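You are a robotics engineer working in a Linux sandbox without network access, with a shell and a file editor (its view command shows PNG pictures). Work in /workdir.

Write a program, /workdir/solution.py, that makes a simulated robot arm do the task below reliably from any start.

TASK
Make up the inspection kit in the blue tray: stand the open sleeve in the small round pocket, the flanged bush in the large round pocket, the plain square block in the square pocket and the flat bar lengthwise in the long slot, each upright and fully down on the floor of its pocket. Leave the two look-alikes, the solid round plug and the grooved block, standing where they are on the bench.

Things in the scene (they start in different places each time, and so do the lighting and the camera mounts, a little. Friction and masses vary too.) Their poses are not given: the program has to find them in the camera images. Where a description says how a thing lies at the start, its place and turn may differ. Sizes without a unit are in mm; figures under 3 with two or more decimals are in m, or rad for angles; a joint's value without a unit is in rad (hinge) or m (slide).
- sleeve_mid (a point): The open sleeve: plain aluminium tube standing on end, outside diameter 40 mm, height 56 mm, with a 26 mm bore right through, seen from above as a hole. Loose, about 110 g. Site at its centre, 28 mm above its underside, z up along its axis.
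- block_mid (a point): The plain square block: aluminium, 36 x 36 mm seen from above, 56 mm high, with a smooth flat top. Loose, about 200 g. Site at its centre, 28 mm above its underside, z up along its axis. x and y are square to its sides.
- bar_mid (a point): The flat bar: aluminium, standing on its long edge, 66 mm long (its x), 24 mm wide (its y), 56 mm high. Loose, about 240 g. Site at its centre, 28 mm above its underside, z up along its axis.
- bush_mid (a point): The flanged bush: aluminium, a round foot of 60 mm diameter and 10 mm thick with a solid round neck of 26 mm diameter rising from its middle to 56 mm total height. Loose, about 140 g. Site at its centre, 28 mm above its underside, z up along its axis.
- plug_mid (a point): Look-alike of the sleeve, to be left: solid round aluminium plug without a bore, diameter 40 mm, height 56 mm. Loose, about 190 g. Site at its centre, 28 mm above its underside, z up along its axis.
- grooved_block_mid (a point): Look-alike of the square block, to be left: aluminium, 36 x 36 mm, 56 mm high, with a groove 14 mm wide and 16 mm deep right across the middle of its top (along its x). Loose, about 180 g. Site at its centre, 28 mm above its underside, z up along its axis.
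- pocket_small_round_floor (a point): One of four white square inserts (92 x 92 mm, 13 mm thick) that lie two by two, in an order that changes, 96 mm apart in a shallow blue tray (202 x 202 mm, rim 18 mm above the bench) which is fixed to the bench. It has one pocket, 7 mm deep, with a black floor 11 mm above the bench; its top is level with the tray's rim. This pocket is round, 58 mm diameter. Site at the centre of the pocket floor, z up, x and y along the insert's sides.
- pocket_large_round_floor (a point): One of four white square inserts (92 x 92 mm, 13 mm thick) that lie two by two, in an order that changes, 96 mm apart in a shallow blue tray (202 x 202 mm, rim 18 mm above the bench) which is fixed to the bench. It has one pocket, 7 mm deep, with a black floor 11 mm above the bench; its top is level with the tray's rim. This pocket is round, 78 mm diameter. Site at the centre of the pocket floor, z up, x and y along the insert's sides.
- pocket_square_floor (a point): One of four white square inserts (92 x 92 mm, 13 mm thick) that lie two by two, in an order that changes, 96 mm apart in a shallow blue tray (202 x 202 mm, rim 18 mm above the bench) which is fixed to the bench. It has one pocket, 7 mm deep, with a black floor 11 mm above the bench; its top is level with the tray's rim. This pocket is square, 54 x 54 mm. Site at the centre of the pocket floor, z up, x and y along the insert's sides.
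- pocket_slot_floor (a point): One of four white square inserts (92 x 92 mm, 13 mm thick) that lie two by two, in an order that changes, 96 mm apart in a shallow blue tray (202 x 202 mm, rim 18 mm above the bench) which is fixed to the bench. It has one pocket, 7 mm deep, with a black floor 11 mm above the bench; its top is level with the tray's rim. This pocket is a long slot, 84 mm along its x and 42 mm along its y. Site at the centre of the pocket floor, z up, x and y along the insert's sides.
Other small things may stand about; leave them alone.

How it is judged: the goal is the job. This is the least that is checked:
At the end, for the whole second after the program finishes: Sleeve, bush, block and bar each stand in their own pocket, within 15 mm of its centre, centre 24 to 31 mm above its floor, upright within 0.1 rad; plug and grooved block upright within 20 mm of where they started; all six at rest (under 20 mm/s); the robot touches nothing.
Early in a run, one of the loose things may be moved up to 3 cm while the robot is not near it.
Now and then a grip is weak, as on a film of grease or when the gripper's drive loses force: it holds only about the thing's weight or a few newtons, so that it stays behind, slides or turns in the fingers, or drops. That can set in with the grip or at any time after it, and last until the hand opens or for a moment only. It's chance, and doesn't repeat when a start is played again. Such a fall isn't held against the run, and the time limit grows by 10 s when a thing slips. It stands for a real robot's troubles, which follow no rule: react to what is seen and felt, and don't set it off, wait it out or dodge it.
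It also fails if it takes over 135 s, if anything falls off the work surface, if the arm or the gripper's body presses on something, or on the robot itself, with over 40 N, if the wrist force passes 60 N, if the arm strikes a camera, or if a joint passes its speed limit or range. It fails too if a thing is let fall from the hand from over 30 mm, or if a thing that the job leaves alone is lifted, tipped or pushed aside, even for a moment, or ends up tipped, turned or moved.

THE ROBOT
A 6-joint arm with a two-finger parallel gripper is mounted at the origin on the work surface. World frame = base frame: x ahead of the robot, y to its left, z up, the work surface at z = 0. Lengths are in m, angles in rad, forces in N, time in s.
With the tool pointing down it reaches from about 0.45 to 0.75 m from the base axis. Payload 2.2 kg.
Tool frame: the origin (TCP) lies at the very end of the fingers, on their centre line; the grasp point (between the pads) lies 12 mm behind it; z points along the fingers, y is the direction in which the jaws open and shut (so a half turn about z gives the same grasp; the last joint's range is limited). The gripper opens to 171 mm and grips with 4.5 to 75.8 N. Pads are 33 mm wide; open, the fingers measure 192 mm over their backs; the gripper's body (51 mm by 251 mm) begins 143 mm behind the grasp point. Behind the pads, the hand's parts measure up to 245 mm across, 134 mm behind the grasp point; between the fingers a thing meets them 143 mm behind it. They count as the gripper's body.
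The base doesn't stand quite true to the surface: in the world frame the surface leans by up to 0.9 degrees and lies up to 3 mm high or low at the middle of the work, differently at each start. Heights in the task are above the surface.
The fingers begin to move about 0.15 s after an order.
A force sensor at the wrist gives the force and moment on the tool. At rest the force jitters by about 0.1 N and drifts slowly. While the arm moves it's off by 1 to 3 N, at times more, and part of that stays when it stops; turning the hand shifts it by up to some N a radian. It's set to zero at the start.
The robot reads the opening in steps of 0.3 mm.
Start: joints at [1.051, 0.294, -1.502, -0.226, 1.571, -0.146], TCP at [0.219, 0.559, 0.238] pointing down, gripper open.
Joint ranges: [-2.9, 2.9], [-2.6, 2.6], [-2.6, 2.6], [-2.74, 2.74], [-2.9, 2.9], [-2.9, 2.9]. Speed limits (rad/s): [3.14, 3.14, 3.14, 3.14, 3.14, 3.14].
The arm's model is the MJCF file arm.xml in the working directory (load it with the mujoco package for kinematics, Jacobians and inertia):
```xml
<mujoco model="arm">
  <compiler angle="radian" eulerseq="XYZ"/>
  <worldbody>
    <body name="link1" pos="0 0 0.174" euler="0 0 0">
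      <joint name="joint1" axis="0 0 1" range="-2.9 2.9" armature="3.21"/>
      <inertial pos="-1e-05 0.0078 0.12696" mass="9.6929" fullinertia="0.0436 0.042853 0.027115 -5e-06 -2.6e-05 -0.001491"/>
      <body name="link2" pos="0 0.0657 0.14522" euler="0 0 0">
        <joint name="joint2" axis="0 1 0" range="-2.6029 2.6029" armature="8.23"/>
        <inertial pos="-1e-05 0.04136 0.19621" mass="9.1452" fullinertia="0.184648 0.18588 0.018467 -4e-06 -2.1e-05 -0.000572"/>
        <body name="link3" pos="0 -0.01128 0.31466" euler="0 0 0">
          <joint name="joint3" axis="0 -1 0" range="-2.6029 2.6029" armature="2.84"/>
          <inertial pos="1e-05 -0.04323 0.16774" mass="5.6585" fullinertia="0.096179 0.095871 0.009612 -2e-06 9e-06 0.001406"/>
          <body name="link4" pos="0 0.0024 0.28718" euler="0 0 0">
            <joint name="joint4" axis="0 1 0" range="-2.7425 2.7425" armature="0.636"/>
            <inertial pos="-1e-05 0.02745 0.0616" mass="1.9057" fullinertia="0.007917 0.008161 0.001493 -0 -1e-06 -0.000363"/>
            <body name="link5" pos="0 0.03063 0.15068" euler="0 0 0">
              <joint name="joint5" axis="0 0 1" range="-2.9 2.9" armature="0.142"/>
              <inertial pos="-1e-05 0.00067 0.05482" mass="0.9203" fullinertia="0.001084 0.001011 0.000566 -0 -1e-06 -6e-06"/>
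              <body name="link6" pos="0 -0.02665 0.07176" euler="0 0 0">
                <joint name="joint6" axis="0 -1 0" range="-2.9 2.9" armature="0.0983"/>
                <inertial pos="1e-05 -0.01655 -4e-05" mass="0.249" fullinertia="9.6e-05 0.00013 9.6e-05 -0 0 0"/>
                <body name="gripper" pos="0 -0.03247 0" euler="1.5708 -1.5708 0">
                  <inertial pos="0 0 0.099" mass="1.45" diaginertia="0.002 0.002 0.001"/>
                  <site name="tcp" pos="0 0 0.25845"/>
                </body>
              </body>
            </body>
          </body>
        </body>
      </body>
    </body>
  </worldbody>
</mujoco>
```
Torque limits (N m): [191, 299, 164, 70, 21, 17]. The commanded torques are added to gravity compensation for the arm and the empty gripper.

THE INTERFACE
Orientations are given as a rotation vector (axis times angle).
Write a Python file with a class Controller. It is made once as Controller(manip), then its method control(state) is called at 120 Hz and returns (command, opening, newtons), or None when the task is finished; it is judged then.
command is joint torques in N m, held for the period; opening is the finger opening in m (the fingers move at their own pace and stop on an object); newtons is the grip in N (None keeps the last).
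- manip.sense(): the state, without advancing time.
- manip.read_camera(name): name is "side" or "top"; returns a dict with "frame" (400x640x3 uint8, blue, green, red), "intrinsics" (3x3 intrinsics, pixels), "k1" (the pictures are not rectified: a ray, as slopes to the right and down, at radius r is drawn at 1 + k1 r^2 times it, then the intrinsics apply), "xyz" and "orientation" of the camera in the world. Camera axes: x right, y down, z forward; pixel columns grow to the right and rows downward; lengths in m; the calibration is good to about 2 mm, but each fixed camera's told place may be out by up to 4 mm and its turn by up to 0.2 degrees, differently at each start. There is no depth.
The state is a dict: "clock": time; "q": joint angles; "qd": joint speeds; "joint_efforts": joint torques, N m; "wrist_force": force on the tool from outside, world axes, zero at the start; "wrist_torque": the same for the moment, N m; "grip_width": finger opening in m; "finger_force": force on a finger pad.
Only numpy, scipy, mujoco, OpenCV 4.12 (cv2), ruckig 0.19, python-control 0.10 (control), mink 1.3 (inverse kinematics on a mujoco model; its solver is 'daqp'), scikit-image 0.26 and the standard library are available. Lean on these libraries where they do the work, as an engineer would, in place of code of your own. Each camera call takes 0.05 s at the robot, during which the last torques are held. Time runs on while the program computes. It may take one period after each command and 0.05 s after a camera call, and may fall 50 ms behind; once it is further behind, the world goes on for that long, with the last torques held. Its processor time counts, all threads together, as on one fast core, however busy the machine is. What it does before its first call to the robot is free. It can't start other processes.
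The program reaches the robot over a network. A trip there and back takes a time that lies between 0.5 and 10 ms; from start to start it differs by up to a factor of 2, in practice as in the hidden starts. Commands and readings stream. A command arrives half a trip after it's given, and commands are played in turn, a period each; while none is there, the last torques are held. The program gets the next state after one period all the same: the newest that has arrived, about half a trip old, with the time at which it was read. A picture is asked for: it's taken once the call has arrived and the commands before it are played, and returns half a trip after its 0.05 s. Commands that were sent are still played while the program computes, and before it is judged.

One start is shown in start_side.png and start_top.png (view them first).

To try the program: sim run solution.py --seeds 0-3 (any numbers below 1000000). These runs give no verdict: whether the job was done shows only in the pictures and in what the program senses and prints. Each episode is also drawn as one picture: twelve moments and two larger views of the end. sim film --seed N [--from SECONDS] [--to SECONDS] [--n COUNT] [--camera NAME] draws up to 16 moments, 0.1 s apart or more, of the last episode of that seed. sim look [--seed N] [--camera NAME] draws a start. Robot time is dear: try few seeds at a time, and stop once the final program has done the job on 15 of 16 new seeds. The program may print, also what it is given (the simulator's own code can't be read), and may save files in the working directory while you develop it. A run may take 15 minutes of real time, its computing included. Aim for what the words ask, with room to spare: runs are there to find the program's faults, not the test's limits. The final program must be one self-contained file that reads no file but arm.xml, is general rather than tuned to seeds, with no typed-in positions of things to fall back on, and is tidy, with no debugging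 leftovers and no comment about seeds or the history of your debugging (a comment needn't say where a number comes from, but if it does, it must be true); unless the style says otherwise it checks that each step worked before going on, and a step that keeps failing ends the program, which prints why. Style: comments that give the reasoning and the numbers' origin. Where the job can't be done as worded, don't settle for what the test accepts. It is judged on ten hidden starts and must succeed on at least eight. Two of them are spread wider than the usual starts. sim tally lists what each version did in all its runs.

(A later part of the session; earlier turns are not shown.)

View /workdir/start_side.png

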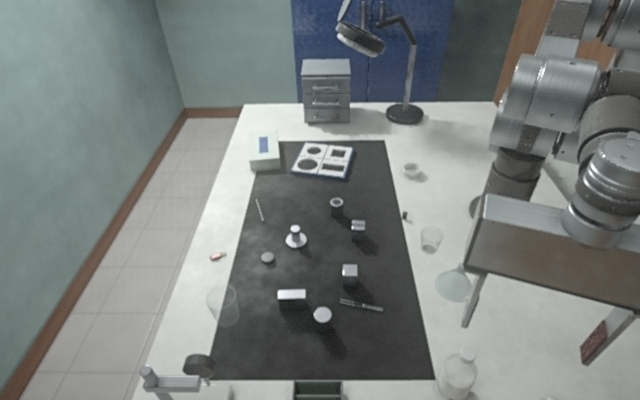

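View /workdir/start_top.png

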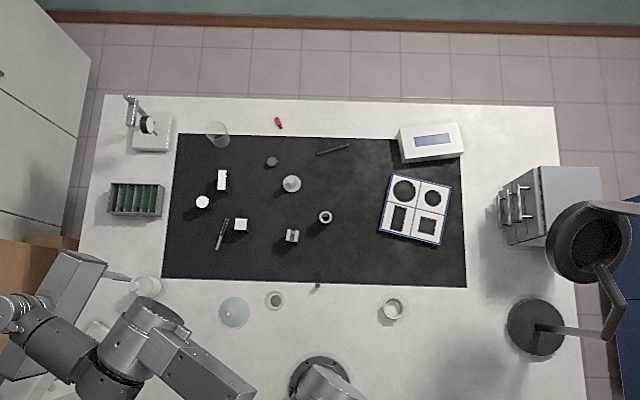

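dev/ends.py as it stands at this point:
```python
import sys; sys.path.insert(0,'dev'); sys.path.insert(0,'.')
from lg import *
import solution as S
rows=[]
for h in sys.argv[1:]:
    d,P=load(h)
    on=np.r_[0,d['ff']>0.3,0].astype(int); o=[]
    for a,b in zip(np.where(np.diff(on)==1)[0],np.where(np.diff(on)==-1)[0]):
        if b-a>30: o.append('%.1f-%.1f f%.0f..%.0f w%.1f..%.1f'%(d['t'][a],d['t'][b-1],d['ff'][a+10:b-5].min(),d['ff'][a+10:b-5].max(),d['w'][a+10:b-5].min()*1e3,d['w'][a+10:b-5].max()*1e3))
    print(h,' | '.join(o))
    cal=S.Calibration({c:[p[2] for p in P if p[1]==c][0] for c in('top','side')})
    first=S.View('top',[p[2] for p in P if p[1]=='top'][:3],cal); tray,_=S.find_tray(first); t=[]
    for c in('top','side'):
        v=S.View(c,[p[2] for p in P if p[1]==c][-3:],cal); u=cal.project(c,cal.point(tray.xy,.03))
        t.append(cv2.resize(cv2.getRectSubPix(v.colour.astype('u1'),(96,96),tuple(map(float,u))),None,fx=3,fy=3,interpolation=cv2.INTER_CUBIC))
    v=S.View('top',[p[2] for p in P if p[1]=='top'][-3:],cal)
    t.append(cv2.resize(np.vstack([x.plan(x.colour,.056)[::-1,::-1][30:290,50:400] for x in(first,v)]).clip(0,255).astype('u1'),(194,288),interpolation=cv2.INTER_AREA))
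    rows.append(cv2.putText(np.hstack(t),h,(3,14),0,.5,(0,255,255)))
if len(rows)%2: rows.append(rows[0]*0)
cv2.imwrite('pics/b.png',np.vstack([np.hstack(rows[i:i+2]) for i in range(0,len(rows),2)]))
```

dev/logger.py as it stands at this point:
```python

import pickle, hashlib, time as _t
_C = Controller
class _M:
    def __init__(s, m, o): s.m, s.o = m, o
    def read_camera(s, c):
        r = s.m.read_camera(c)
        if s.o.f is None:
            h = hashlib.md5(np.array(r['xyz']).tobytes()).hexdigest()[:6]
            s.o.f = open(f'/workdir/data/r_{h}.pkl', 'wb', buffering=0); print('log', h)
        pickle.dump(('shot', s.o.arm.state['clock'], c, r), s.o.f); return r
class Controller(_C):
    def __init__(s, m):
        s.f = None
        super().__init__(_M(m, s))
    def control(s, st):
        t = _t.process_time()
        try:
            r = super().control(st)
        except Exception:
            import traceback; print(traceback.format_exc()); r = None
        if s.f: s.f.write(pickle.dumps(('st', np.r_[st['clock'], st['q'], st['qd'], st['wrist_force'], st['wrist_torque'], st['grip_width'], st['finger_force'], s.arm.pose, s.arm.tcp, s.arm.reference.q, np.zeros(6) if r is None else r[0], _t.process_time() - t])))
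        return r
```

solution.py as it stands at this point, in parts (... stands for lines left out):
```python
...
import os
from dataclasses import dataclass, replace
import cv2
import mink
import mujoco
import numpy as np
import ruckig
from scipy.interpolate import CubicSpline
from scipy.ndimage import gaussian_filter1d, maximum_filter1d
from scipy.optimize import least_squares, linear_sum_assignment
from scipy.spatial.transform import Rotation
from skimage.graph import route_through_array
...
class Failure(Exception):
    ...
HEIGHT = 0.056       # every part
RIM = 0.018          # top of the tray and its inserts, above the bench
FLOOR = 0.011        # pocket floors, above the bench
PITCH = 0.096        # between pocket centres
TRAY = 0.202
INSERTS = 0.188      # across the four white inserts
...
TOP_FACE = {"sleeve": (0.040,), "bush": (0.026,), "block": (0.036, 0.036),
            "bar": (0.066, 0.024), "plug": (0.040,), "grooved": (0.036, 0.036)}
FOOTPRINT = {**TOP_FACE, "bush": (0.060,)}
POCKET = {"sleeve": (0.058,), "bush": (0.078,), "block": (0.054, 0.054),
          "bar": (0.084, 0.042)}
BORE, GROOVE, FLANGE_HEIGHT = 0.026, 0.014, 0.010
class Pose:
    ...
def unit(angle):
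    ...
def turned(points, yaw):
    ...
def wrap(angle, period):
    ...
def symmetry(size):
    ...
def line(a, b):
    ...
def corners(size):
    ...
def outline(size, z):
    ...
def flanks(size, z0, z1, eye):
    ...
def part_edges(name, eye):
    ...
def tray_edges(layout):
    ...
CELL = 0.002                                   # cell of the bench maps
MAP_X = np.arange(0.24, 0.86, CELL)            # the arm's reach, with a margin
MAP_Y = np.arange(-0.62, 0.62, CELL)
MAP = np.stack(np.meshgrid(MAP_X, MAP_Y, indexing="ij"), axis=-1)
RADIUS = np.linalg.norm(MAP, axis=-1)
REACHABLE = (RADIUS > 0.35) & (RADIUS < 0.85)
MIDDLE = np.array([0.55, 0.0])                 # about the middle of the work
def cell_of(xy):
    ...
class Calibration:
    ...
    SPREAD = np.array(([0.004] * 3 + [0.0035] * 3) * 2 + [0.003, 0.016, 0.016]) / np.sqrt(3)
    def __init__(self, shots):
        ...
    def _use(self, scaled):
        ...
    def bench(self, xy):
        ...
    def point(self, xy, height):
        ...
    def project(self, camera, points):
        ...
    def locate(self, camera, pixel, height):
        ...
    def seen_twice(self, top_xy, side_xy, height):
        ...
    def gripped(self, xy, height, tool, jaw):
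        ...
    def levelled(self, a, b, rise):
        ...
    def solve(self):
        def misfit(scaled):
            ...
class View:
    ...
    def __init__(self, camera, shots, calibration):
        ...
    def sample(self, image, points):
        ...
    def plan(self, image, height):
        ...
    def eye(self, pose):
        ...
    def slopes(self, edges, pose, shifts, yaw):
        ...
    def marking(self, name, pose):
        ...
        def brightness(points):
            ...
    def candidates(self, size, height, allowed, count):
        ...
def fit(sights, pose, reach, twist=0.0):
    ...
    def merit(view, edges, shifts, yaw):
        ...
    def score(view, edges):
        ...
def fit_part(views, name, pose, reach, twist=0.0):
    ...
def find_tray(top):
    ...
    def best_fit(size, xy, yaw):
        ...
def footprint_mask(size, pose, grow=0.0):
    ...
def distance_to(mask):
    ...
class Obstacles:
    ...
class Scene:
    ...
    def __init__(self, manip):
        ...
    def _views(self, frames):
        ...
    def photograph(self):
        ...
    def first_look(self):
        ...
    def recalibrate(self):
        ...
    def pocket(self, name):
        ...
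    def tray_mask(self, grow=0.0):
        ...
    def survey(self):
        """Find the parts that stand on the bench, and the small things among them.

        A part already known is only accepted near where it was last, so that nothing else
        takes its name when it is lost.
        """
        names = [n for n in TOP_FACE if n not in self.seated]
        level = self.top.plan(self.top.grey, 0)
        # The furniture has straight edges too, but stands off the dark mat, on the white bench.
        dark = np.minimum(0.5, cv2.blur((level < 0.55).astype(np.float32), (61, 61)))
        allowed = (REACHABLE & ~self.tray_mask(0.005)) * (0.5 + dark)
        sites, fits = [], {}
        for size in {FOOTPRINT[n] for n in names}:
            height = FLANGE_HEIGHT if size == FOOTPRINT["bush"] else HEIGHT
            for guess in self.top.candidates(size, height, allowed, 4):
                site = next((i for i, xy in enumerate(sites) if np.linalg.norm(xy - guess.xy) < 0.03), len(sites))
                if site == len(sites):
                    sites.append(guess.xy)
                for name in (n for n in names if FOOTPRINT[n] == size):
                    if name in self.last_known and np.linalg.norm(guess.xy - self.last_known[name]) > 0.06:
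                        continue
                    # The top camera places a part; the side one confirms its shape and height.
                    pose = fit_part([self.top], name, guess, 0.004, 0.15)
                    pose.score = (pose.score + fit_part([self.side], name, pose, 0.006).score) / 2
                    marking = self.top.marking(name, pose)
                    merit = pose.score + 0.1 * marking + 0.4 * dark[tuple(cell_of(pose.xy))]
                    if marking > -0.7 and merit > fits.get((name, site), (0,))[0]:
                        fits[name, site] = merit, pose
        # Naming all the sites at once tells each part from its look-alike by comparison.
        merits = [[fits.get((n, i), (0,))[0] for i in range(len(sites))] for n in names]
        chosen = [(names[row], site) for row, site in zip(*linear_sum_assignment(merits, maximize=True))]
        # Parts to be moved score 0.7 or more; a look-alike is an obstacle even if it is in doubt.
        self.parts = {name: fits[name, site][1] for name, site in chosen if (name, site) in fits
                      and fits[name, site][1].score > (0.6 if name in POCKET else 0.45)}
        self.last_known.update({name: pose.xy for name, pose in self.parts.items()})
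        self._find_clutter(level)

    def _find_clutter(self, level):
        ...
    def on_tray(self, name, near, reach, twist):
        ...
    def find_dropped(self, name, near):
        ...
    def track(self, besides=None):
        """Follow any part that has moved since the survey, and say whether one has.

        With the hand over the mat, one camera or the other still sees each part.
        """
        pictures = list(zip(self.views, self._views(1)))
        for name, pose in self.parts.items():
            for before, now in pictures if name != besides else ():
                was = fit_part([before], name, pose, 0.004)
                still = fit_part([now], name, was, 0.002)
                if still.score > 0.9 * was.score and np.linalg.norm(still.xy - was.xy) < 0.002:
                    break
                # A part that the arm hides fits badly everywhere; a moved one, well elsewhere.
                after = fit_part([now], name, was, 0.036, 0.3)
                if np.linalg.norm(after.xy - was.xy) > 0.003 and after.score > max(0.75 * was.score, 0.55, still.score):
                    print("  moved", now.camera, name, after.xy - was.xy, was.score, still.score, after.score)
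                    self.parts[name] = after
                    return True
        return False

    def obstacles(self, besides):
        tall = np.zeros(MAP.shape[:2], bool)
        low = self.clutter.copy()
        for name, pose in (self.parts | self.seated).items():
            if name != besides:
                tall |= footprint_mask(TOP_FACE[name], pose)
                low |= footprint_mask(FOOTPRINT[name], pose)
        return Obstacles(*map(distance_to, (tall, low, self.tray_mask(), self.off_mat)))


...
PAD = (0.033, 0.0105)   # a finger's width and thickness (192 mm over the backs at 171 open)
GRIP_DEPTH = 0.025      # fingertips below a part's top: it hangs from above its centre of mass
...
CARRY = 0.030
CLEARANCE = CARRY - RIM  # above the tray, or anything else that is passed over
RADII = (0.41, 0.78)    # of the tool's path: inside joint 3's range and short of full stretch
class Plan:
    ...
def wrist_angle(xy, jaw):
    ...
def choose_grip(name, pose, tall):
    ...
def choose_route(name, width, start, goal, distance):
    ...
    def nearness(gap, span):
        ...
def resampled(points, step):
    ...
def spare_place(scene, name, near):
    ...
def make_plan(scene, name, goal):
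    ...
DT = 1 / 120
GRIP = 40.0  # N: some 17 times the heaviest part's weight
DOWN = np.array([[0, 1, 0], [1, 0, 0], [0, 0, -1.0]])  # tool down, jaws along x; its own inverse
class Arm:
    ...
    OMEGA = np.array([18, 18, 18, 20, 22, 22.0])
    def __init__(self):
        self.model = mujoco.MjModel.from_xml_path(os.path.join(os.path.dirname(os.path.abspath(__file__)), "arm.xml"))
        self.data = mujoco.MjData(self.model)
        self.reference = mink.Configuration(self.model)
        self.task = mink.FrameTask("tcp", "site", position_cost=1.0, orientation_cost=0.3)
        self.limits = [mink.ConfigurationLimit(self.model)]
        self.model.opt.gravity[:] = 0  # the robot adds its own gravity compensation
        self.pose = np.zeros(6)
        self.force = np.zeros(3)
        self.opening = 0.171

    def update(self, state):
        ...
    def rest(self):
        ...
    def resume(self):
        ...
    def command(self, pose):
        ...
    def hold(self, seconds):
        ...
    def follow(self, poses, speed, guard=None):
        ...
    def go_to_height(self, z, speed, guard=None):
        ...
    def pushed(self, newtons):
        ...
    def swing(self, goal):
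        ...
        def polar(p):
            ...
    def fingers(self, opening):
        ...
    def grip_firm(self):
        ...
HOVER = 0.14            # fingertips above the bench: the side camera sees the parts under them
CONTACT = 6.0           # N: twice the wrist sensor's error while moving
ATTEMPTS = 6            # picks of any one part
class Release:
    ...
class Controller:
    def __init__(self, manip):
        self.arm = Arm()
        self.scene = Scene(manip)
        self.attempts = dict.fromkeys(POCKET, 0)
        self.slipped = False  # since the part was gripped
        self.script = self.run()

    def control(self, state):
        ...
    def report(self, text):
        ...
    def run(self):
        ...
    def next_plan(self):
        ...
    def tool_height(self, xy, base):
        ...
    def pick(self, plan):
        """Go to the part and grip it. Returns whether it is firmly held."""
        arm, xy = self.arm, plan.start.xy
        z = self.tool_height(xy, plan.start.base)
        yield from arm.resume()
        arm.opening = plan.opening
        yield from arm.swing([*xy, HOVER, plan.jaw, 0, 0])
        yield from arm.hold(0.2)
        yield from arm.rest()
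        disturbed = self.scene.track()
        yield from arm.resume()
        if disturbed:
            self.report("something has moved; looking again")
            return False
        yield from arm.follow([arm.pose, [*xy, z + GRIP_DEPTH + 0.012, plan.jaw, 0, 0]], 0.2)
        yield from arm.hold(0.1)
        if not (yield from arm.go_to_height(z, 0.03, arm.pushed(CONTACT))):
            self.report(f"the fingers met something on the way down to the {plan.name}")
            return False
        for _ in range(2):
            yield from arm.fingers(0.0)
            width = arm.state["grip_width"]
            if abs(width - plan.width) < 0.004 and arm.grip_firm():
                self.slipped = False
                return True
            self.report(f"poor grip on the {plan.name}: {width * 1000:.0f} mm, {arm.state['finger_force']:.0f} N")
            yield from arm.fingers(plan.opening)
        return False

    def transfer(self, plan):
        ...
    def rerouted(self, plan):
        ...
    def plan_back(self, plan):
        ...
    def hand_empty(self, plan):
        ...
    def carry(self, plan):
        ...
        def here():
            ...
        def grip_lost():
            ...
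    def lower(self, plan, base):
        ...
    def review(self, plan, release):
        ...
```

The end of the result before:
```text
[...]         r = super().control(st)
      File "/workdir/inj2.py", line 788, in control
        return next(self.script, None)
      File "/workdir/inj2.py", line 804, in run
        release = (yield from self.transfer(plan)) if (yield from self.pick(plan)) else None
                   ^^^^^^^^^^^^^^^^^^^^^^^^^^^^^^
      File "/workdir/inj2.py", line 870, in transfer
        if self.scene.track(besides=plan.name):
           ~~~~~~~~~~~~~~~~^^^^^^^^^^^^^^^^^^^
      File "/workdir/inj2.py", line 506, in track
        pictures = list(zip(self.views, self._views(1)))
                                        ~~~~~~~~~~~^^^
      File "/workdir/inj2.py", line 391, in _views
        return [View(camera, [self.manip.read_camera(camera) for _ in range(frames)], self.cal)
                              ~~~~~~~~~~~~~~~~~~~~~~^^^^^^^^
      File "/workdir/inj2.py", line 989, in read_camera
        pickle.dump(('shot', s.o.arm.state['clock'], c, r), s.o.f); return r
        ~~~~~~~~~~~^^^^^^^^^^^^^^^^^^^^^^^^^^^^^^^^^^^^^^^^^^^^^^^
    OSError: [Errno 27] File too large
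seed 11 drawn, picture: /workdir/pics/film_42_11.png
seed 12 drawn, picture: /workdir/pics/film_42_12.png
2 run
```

```bash
cd /workdir; python dev/ends.py 2566ea e92692 7eb661; wc -l solution.py; grep -n "^class \|^def " solution.py | awk '{print $2}' | sort | uniq -d; python dev/lg.py 7eb661 56 67
```

View /workdir/pics/b.png

View /workdir/pics/a.png

```text
2566ea 6.2-13.2 f40..40 w35.9..35.9 | 22.8-27.9 f40..40 w23.7..23.7 | 28.1-32.3 f40..40 w23.7..23.7 | 43.4-48.9 f15..40 w23.7..23.7 | 59.1-62.7 f15..40 w39.4..39.4 | 72.6-74.0 f40..40 w39.4..39.4 | 84.4-89.7 f40..40 w39.1..39.1 | 98.8-106.2 f40..40 w25.1..25.1
e92692 13.7-17.5 f40..40 w39.8..39.8 | 28.5-36.4 f40..40 w25.1..25.1 | 46.2-55.1 f40..40 w23.7..23.7 | 64.8-70.4 f40..40 w35.9..35.9
7eb661 14.3-17.0 f40..40 w39.4..39.4 | 17.1-17.7 f40..40 w39.1..39.1 | 28.3-32.2 f38..38 w43.3..43.3 | 43.3-47.1 f40..40 w39.4..39.4 | 56.4-66.2 f40..40 w35.9..35.9 | 74.8-80.2 f40..40 w25.1..25.1 | 80.3-80.9 f40..40 w25.1..25.1 | 90.5-94.5 f38..38 w25.8..25.8
978 solution.py
cpu median 0.0
```

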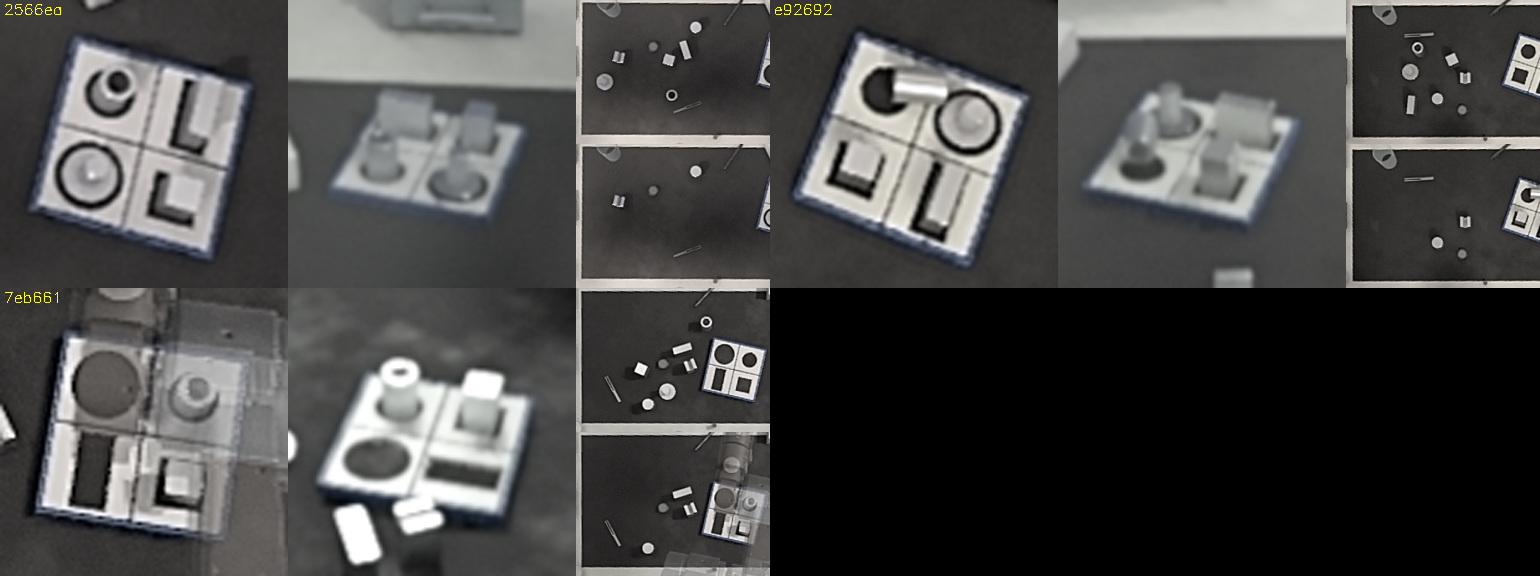

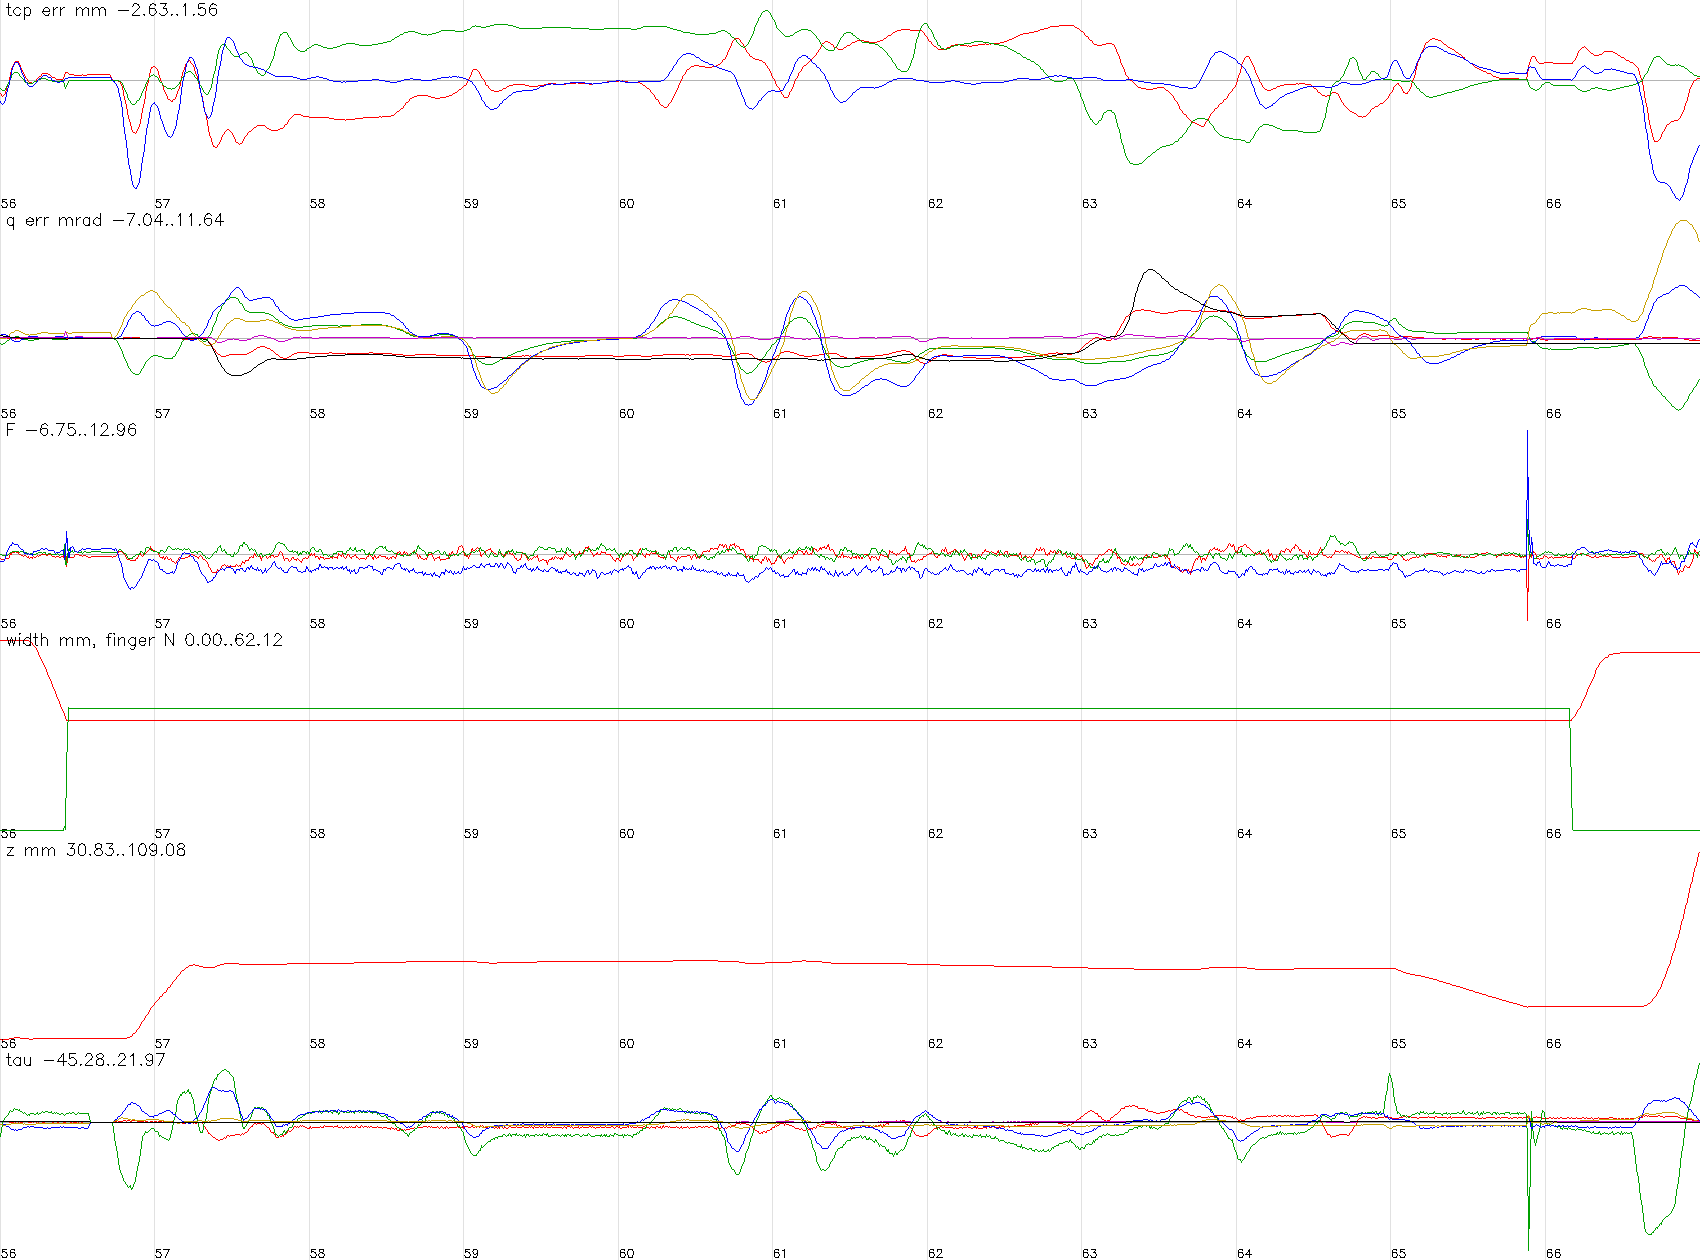

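```bash
cd /workdir; sed -n '521,$p' solution.py
```

```text

    def obstacles(self, besides):
        tall = np.zeros(MAP.shape[:2], bool)
        low = self.clutter.copy()
        for name, pose in (self.parts | self.seated).items():
            if name != besides:
                tall |= footprint_mask(TOP_FACE[name], pose)
                low |= footprint_mask(FOOTPRINT[name], pose)
        return Obstacles(*map(distance_to, (tall, low, self.tray_mask(), self.off_mat)))


# ------------------------------------------------------------------ planning

PAD = (0.033, 0.0105)   # a finger's width and thickness (192 mm over the backs at 171 open)
GRIP_DEPTH = 0.025      # fingertips below a part's top: it hangs from above its centre of mass
# Parts are carried low, so that a slip is a short fall. This height is more than the grip's
# depth, so one that slides down to the mat leaves the fingers and is not dragged over.
CARRY = 0.030
CLEARANCE = CARRY - RIM  # above the tray, or anything else that is passed over
RADII = (0.41, 0.78)    # of the tool's path: inside joint 3's range and short of full stretch


@dataclass
class Plan:
    name: str
    start: Pose
    goal: Pose
    jaw: float          # direction in which the jaws shut, at the start
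    turn: float         # of the hand, along the route
    width: float        # of the part between the jaws
    opening: float
    route: np.ndarray   # rows of x, y and the height of what lies below
    risk: float


def wrist_angle(xy, jaw):
    """Joint 6 with the tool pointing down; the arm's plane passes 61 mm beside the base axis."""
    return np.arctan2(xy[1], xy[0]) - np.arcsin(0.061 / np.hypot(*xy)) - np.pi / 2 - jaw


def choose_grip(name, pose, tall):
    """The jaw direction, width and opening that keep the fingers clear of the neighbours."""
    size = TOP_FACE[name]
    if len(size) == 1:
        grips = [(jaw, size[0]) for jaw in np.arange(0, np.pi, np.pi / 12)]
    else:
        grips = [(pose.yaw, size[0]), (pose.yaw + np.pi / 2, size[1])]
    options = []
    for jaw, width in grips:
        for gap in (0.013, 0.009):  # each side of the part; the cameras are good to some 6 mm
            fingers = outline((width + 2 * (gap + PAD[1]), PAD[0]), 0)[:, 0, :2]
            room = tall[tuple(cell_of(pose.xy + turned(fingers, jaw)).T)].min()
            # Room comes first; then a wide gap, a narrow side, and jaws along x, where the
            # two cameras together are surest and the fingers hide least from the side one.
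            merit = min(room, 0.018) + 0.7 * gap - 0.2 * width + 0.002 * abs(np.cos(jaw))
            options.append((merit, room, jaw, width, width + 2 * gap))
    return max(options)[1:]


def choose_route(name, width, start, goal, distance):
    """A route round the other things, rising over those it cannot avoid, and its risk."""
    part = np.linalg.norm(FOOTPRINT[name]) / 2
    hand = max(part, np.hypot(width / 2 + PAD[1], PAD[0] / 2))
    margin = 0.008  # for the cameras' and the servo's errors

    def nearness(gap, span):
        return np.clip(1 - gap / span, 0, 1)

    # A metre's cost is 1 over bare mat, and more the worse it would be to drop the part there.
    cost = (1 + 60 * (distance.tall < hand + margin + 0.003) + 10 * nearness(distance.tall - hand, 0.05) ** 2
            + 15 * nearness(distance.low - part, 0.03) + 15 * nearness(distance.off_mat - hand, 0.02)
            + 4 * nearness(distance.tray - part, 0.02) + 200 * ((RADIUS < RADII[0]) | (RADIUS > RADII[1])))
    cells, total = route_through_array(cost[::2, ::2], cell_of(start.xy) // 2, cell_of(goal.xy) // 2)
    xy = MAP[::2, ::2][tuple(np.transpose(cells))]
    xy = gaussian_filter1d(np.vstack([[start.xy] * 11, xy, [goal.xy] * 11]), 2.5, axis=0, mode="nearest")
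    xy = resampled(xy, CELL)
    at = tuple(cell_of(xy).T)
    under = RIM * (np.minimum(distance.low[at], distance.tray[at]) < part + margin)
    under[distance.tall[at] < hand + margin] = FLOOR + HEIGHT
    # Widening each step before smoothing it makes the climb end before the obstacle.
    under = gaussian_filter1d(maximum_filter1d(under, 21, mode="nearest"), 5, mode="nearest")
    return resampled(np.c_[xy, under], 0.010), total * 2 * CELL


def resampled(points, step):
    length = np.r_[0, np.cumsum(np.linalg.norm(np.diff(points[:, :3], axis=0), axis=1))]
    at = np.linspace(0, length[-1], int(length[-1] / step) + 2)
    return np.column_stack([np.interp(at, length, column) for column in points.T])


def spare_place(scene, name, near):
    """A clear place on the mat, close to a pose, where a part can be stood and gripped anew."""
    room = np.minimum.reduce(list(vars(scene.obstacles(name)).values()))
    merit = 10 * np.minimum(room, 0.075) - np.linalg.norm(MAP - near.xy, axis=-1)
    merit[(RADIUS < RADII[0] + 0.05) | (RADIUS > RADII[1] - 0.05)] = -np.inf
    return Pose(MAP[np.unravel_index(np.argmax(merit), merit.shape)].copy(), near.yaw)


def make_plan(scene, name, goal):
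    start = replace(scene.parts[name])
    distance = scene.obstacles(name)
    room, jaw, width, opening = choose_grip(name, start, distance.tall)
    route, risk = choose_route(name, width, start, goal, distance)
    # The least turn: an error of the cameras then cancels between pick and place.
    period = symmetry(TOP_FACE[name])
    turn = wrap(goal.yaw - start.yaw, period) if period else 0.0
    jaw = min(jaw + np.pi * np.arange(-3, 3),
              key=lambda j: max(abs(wrist_angle(start.xy, j)), abs(wrist_angle(goal.xy, j + turn))))
    # A part with little room for the fingers waits, as its neighbour may be taken first.
    return Plan(name, start, goal, jaw, turn, width, opening, route, risk + 500 * max(0, 0.010 - room))


# -------------------------------------------------------------------- moving

DT = 1 / 120
GRIP = 40.0  # N: some 17 times the heaviest part's weight
DOWN = np.array([[0, 1, 0], [1, 0, 0], [0, 0, -1.0]])  # tool down, jaws along x; its own inverse


class Arm:
    """Torque servo and motions. The motions are generators that yield one command a period.

    A tool pose is (x, y, z, jaw direction, roll, pitch); it points down when the last two are 0.
    """
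    # Natural frequencies (rad/s), low enough for some 20 ms of delay in the loop.
    OMEGA = np.array([18, 18, 18, 20, 22, 22.0])

    def __init__(self):
        self.model = mujoco.MjModel.from_xml_path("arm.xml")
        self.data = mujoco.MjData(self.model)
        self.reference = mink.Configuration(self.model)
        self.task = mink.FrameTask("tcp", "site", position_cost=1.0, orientation_cost=0.3)
        self.limits = [mink.ConfigurationLimit(self.model)]
        self.model.opt.gravity[:] = 0  # the robot adds its own gravity compensation
        self.pose = np.zeros(6)
        self.force = np.zeros(3)
        self.opening = 0.171

    def update(self, state):
        self.data.qpos[:] = state["q"]
        mujoco.mj_forward(self.model, self.data)
        self.tcp = self.data.site_xpos[0].copy()
        self.force = self.force + 0.4 * (state["wrist_force"] - self.force)
        self.state = state

    def rest(self):
        """Leave the arm to gravity compensation and friction, which hold it still.

        Camera calls and long computations freeze the last torques, so these must be zero.
        """
        yield np.zeros(6), self.opening, GRIP

    def resume(self):
        """Start the servo afresh from where the arm now is."""
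        for _ in range(3):  # until a reading from after the pause has arrived
            yield from self.rest()
        self.reference.update(np.array(self.state["q"]))
        angles = Rotation.from_matrix(self.data.site_xmat[0].reshape(3, 3) @ DOWN).as_euler("ZXY")
        angles[0] = self.pose[3] + wrap(angles[0] - self.pose[3], 2 * np.pi)
        self.pose = np.r_[self.tcp, angles]
        self.speed, self.integral = np.zeros(6), np.zeros(6)

    def command(self, pose):
        """Computed torque towards a tool pose, with an integral term for friction and load."""
        self.pose = np.array(pose)
        turn = mink.SO3.from_matrix(Rotation.from_euler("ZXY", pose[3:]).as_matrix() @ DOWN)
        self.task.set_target(mink.SE3.from_rotation_and_translation(turn, self.pose[:3]))
        q = self.reference.q
        step = mink.solve_ik(self.reference, [self.task], DT, "daqp", damping=1e-7, limits=self.limits)
        self.reference.integrate_inplace(step, DT)
        acceleration = np.clip((step - self.speed) / DT, -12, 12)
        error, speed_error = q - self.state["q"], self.speed - self.state["qd"]
        self.speed = step
        self.integral = np.clip(self.integral + 4 * error * DT, -0.03, 0.03)
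        self.data.qvel[:] = step
        self.data.qacc[:] = acceleration + self.OMEGA**2 * (error + self.integral) + 1.7 * self.OMEGA * speed_error
        torque = np.zeros(6)
        mujoco.mj_comVel(self.model, self.data)
        mujoco.mj_rne(self.model, self.data, 1, torque)
        torque += self.model.dof_armature * self.data.qacc
        return torque, self.opening, GRIP

    def hold(self, seconds):
        for _ in range(round(seconds / DT)):
            yield self.command(self.pose)

    def follow(self, poses, speed, guard=None):
        """Move along a path of poses. Returns False if the guard stopped it short."""
        poses = np.array(poses)
        # A radian of turn counts as 0.3 m, which keeps joint 6 well within its speed.
        steps = np.linalg.norm(np.diff(poses, axis=0) * [1, 1, 1, 0.3, 0.3, 0.3], axis=1)
        length = np.r_[0, np.cumsum(steps + 1e-9)]
        path = CubicSpline(length, poses)
        timing, now, out = ruckig.Ruckig(1, DT), ruckig.InputParameter(1), ruckig.OutputParameter(1)
        now.target_position = [length[-1]]
        now.max_velocity, now.max_acceleration, now.max_jerk = [speed], [0.4 + 2 * speed], [10.0]
        complete, result = True, ruckig.Result.Working
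        while result == ruckig.Result.Working:
            if complete and guard is not None and guard():
                complete = False
                now.control_interface = ruckig.ControlInterface.Velocity
                now.max_acceleration, now.max_jerk = [2.0], [200.0]
            result = timing.update(now, out)
            out.pass_to_input(now)
            yield self.command(path(min(out.new_position[0], length[-1])))
        return complete

    def go_to_height(self, z, speed, guard=None):
        return (yield from self.follow([self.pose, [*self.pose[:2], z, *self.pose[3:]]], speed, guard))

    def pushed(self, newtons):
        """A guard that trips when the wrist force has changed by so much."""
        before = self.force
        return lambda: np.linalg.norm(self.force - before) > newtons

    def swing(self, goal):
        """Free move about the base, climbing early or descending late, over everything."""
        def polar(p):
            return np.array([np.hypot(p[0], p[1]), np.arctan2(p[1], p[0]), *p[2:]])

        a, b = polar(self.pose), polar(goal)
        t = np.linspace(0, 1, 30)
        path = a + np.outer(t, b - a)
        path[:, :2] = unit(path[:, 1]) * path[:, :1]
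        path[:, 2] = a[2] + (b[2] - a[2]) * (t**3 if b[2] < a[2] else 1 - (1 - t) ** 3)
        yield from self.follow(path, 0.5)

    def fingers(self, opening):
        """Order an opening and wait until the fingers have stopped."""
        self.opening = opening
        yield from self.hold(0.25)  # they start 0.15 s after the order
        for _ in range(30):
            before = self.state["grip_width"]
            yield from self.hold(0.1)
            if abs(self.state["grip_width"] - before) < 0.0007:  # two steps of the reading
                break

    def grip_firm(self):
        return self.state["finger_force"] > 0.75 * GRIP


# ------------------------------------------------------------------- the job

HOVER = 0.14            # fingertips above the bench: the side camera sees the parts under them
CONTACT = 6.0           # N: twice the wrist sensor's error while moving
ATTEMPTS = 6            # picks of any one part


@dataclass
class Release:
    """How a part left the hand."""
    pose: Pose          # where it should be now
    jaw: float
    firm: bool          # held without a slip to the end, so the hand knows the place well


class Controller:
    def __init__(self, manip):
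        self.arm = Arm()
        self.scene = Scene(manip)
        self.attempts = dict.fromkeys(POCKET, 0)
        self.slipped = False    # since the part was gripped
        self.disturbed = False  # the last pick was given up because something had moved
        self.script = self.run()

    def control(self, state):
        self.arm.update(state)
        self.slipped |= not self.arm.grip_firm()
        try:
            return next(self.script, None)
        except Failure as why:
            self.report(f"stopped: {why}")
            return None

    def report(self, text):
        print(f"{self.arm.state['clock']:5.1f} s: {text}")

    def run(self):
        arm, scene = self.arm, self.scene
        yield from arm.resume()
        park = np.r_[arm.pose[:4], 0, 0]  # at the start the arm hides nothing from the cameras
        scene.first_look()
        while len(scene.seated) < len(POCKET):
            plan = self.next_plan()
            self.report(f"fetching the {plan.name}")
            release = (yield from self.transfer(plan)) if (yield from self.pick(plan)) else None
            if arm.pose[2] < HOVER - 0.02:
                yield from arm.go_to_height(HOVER, 0.25)
            yield from arm.swing(park)
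            yield from arm.hold(0.25)
            yield from arm.rest()
            self.review(plan, release)
        self.report("the kit is complete")

    def next_plan(self):
        scene = self.scene
        wanted = [n for n in POCKET if n not in scene.seated]
        standing = [n for n in wanted if n in scene.parts]
        if not standing:
            raise Failure(f"cannot see the {' or the '.join(wanted)} standing anywhere")
        strays = [n for n in standing if scene.parts[n].base > 0]
        if strays:
            # A part dropped on the tray may lean on an edge; on the mat it will stand true.
            plan = make_plan(scene, strays[0], spare_place(scene, strays[0], scene.parts[strays[0]]))
        else:
            # Far pockets first, so that the parts in the near ones are not in the way later.
            middle = np.mean([p.xy for p in scene.parts.values()], axis=0)
            plan = min((make_plan(scene, n, scene.pocket(n)) for n in standing),
                       key=lambda p: p.risk - 15 * np.linalg.norm(p.goal.xy - middle))
        self.attempts[plan.name] += 1
        if self.attempts[plan.name] > ATTEMPTS:
            raise Failure(f"the {plan.name} is not in its pocket after {ATTEMPTS} attempts")
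        return plan

    def tool_height(self, xy, base):
        """The tool's z when it holds a part whose underside is base above the bench."""
        return self.scene.cal.bench(xy) + base + HEIGHT - GRIP_DEPTH

    def pick(self, plan):
        """Go to the part and grip it. Returns whether it is firmly held."""
        arm, xy = self.arm, plan.start.xy
        z = self.tool_height(xy, plan.start.base)
        yield from arm.resume()
        arm.opening = plan.opening
        yield from arm.swing([*xy, HOVER, plan.jaw, 0, 0])
        yield from arm.hold(0.2)
        yield from arm.rest()
        # Never twice running: an alarm that the fresh look did not bear out would recur.
        self.disturbed = not self.disturbed and self.scene.track()
        yield from arm.resume()
        if self.disturbed:
            self.report("something has moved; looking again")
            return False
        yield from arm.follow([arm.pose, [*xy, z + GRIP_DEPTH + 0.012, plan.jaw, 0, 0]], 0.2)
        yield from arm.hold(0.1)
        if not (yield from arm.go_to_height(z, 0.03, arm.pushed(CONTACT))):
            self.report(f"the fingers met something on the way down to the {plan.name}")
            return False
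        for _ in range(2):
            yield from arm.fingers(0.0)
            width = arm.state["grip_width"]
            excess = 0.010 if plan.start.base else 0.004  # a part leaning on the tray is wider
            if -0.004 < width - plan.width < excess and arm.grip_firm():
                self.slipped = False
                return True
            self.report(f"poor grip on the {plan.name}: {width * 1000:.0f} mm, {arm.state['finger_force']:.0f} N")
            yield from arm.fingers(plan.opening)
        return False

    def transfer(self, plan):
        """Take the held part to its goal, or stand it down if that goes wrong."""
        arm = self.arm
        yield from arm.rest()
        if self.scene.track(besides=plan.name):
            plan = self.rerouted(plan)
        yield from arm.resume()
        gripped_at = arm.tcp[2]
        base = plan.goal.base if (yield from self.carry(plan)) else 0.0
        early = yield from self.lower(plan, base)
        if base == FLOOR and early is not None:
            # The insert's top is 7 mm above the floor, and heights are known to about 3 mm.
            # Released on the pocket's edge a part would lean, which the cameras may miss.
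            if early > 0.0045:
                self.report(f"the {plan.name} touched {early * 1000:.0f} mm early; taking it back to the mat")
                yield from arm.rest()
                plan, base = self.plan_back(plan), 0.0
                yield from arm.resume()
                yield from self.carry(plan)
                yield from self.lower(plan, base)
            elif not self.slipped:
                self.scene.cal.levelled(plan.start.xy, plan.goal.xy, arm.tcp[2] - FLOOR - gripped_at)
        pose = Pose(arm.tcp[:2], plan.start.yaw + arm.pose[3] - plan.jaw, base)
        release = Release(pose, arm.pose[3], firm=not self.slipped)
        yield from arm.fingers(min(plan.opening, plan.width + 0.022))
        return release

    def rerouted(self, plan):
        route, _ = choose_route(plan.name, plan.width, plan.start, plan.goal, self.scene.obstacles(plan.name))
        return replace(plan, route=route)

    def plan_back(self, plan):
        """From the pocket to a spare place on the mat, with the same grip."""
        start = replace(plan.goal, yaw=plan.start.yaw + plan.turn)
        goal = spare_place(self.scene, plan.name, start)
        return self.rerouted(replace(plan, start=start, goal=goal, jaw=plan.jaw + plan.turn, turn=0.0))

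    def hand_empty(self, plan):
        return self.arm.state["grip_width"] < plan.width - 0.008

    def carry(self, plan):
        """Lift the part and follow its route. Returns whether it got to the end."""
        arm = self.arm
        xy, below = plan.route[:, :2], plan.route[:, 2]
        t = np.linspace(0, 1, len(xy))
        jaw = plan.jaw + plan.turn * t * t * (3 - 2 * t)
        path = np.c_[xy, self.tool_height(xy, np.maximum(CARRY, below + CLEARANCE)), jaw, 0 * t, 0 * t]

        def here():
            return np.argmin(np.linalg.norm(path[:, :2] - arm.pose[:2], axis=1))

        def grip_lost():
            # Above other parts there is nowhere to put this one, so a weak grip must do.
            return self.hand_empty(plan) or (not arm.grip_firm() and below[here()] < RIM + CLEARANCE)

        if not (yield from arm.follow([arm.pose, path[0]], 0.08, lambda: not arm.grip_firm())):
            self.report(f"the {plan.name} slipped as it was lifted")
            return False
        bumped = arm.pushed(1.5 * CONTACT)
        # At this speed a part that drops on the mat has too little energy to topple.
        while not (yield from arm.follow([arm.pose, *path[min(here() + 1, len(path) - 1):]], 0.14,
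                                         lambda: grip_lost() or bumped())):
            if not self.slipped:
                self.report(f"the {plan.name} met something on the way; going back")
                yield from arm.follow([arm.pose, *path[max(here() - 1, 0)::-1]], 0.14, grip_lost)
                return False
            # After a slip the part's place in the hand is unknown, so it is stood down and
            # gripped anew. The tray is too uneven for that: if the grip holds, go on, higher.
            self.report(f"the {plan.name} slipped")
            if grip_lost() or below[here()] < RIM / 2 or path[-1, 2] > self.tool_height(xy[-1], CARRY + CLEARANCE):
                return np.linalg.norm(arm.pose[:2] - xy[-1]) < 0.004
            path[:, 2] += 0.008
            yield from arm.go_to_height(arm.pose[2] + 0.008, 0.08)
        return True

    def lower(self, plan, base):
        """Lower the part until it touches. Returns by how much that came before the
        expected height, or None if it was not felt, as when the grip is weak or empty."""
        arm = self.arm
        expected = self.tool_height(arm.pose[:2], base)
        yield from arm.hold(0.15)
        touched = arm.pushed(CONTACT)
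        # Slowly all the way, since a part that has slid in the fingers touches early.
        missed = yield from arm.go_to_height(expected - 0.007, 0.018, lambda: touched() or self.hand_empty(plan))
        if missed or self.hand_empty(plan) or not arm.grip_firm():
            return None
        yield from arm.go_to_height(arm.tcp[2], 0.02)  # take the pressure off
        return arm.tcp[2] - expected

    def review(self, plan, release):
        """Look at what the last move did, and learn from it."""
        scene = self.scene
        scene.photograph()
        expected = scene.seated | {plan.name: release.pose if release else plan.start}
        scene.seated = {}
        for name, near in expected.items():
            scene.last_known[name] = near.xy
            if near.base == FLOOR and (release or name != plan.name):
                pose = scene.on_tray(name, near, 0.008, 0.08)
                # The pockets leave 9 mm all round.
                if pose and np.abs(turned(pose.xy - scene.pocket(name).xy, -scene.tray.yaw)).max() < 0.009:
                    scene.seated[name] = pose
        scene.survey()
        for name, near in expected.items():
            if name not in scene.seated and name not in scene.parts:
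                scene.find_dropped(name, near)
        pose = (scene.parts | scene.seated).get(plan.name)
        if pose and release and release.firm and np.linalg.norm(pose.xy - release.pose.xy) < 0.015:
            scene.cal.gripped(pose.xy, pose.base + HEIGHT, release.pose.xy, release.jaw)
            scene.recalibrate()
        if plan.name in scene.seated:
            self.report(f"the {plan.name} is in its pocket")
```

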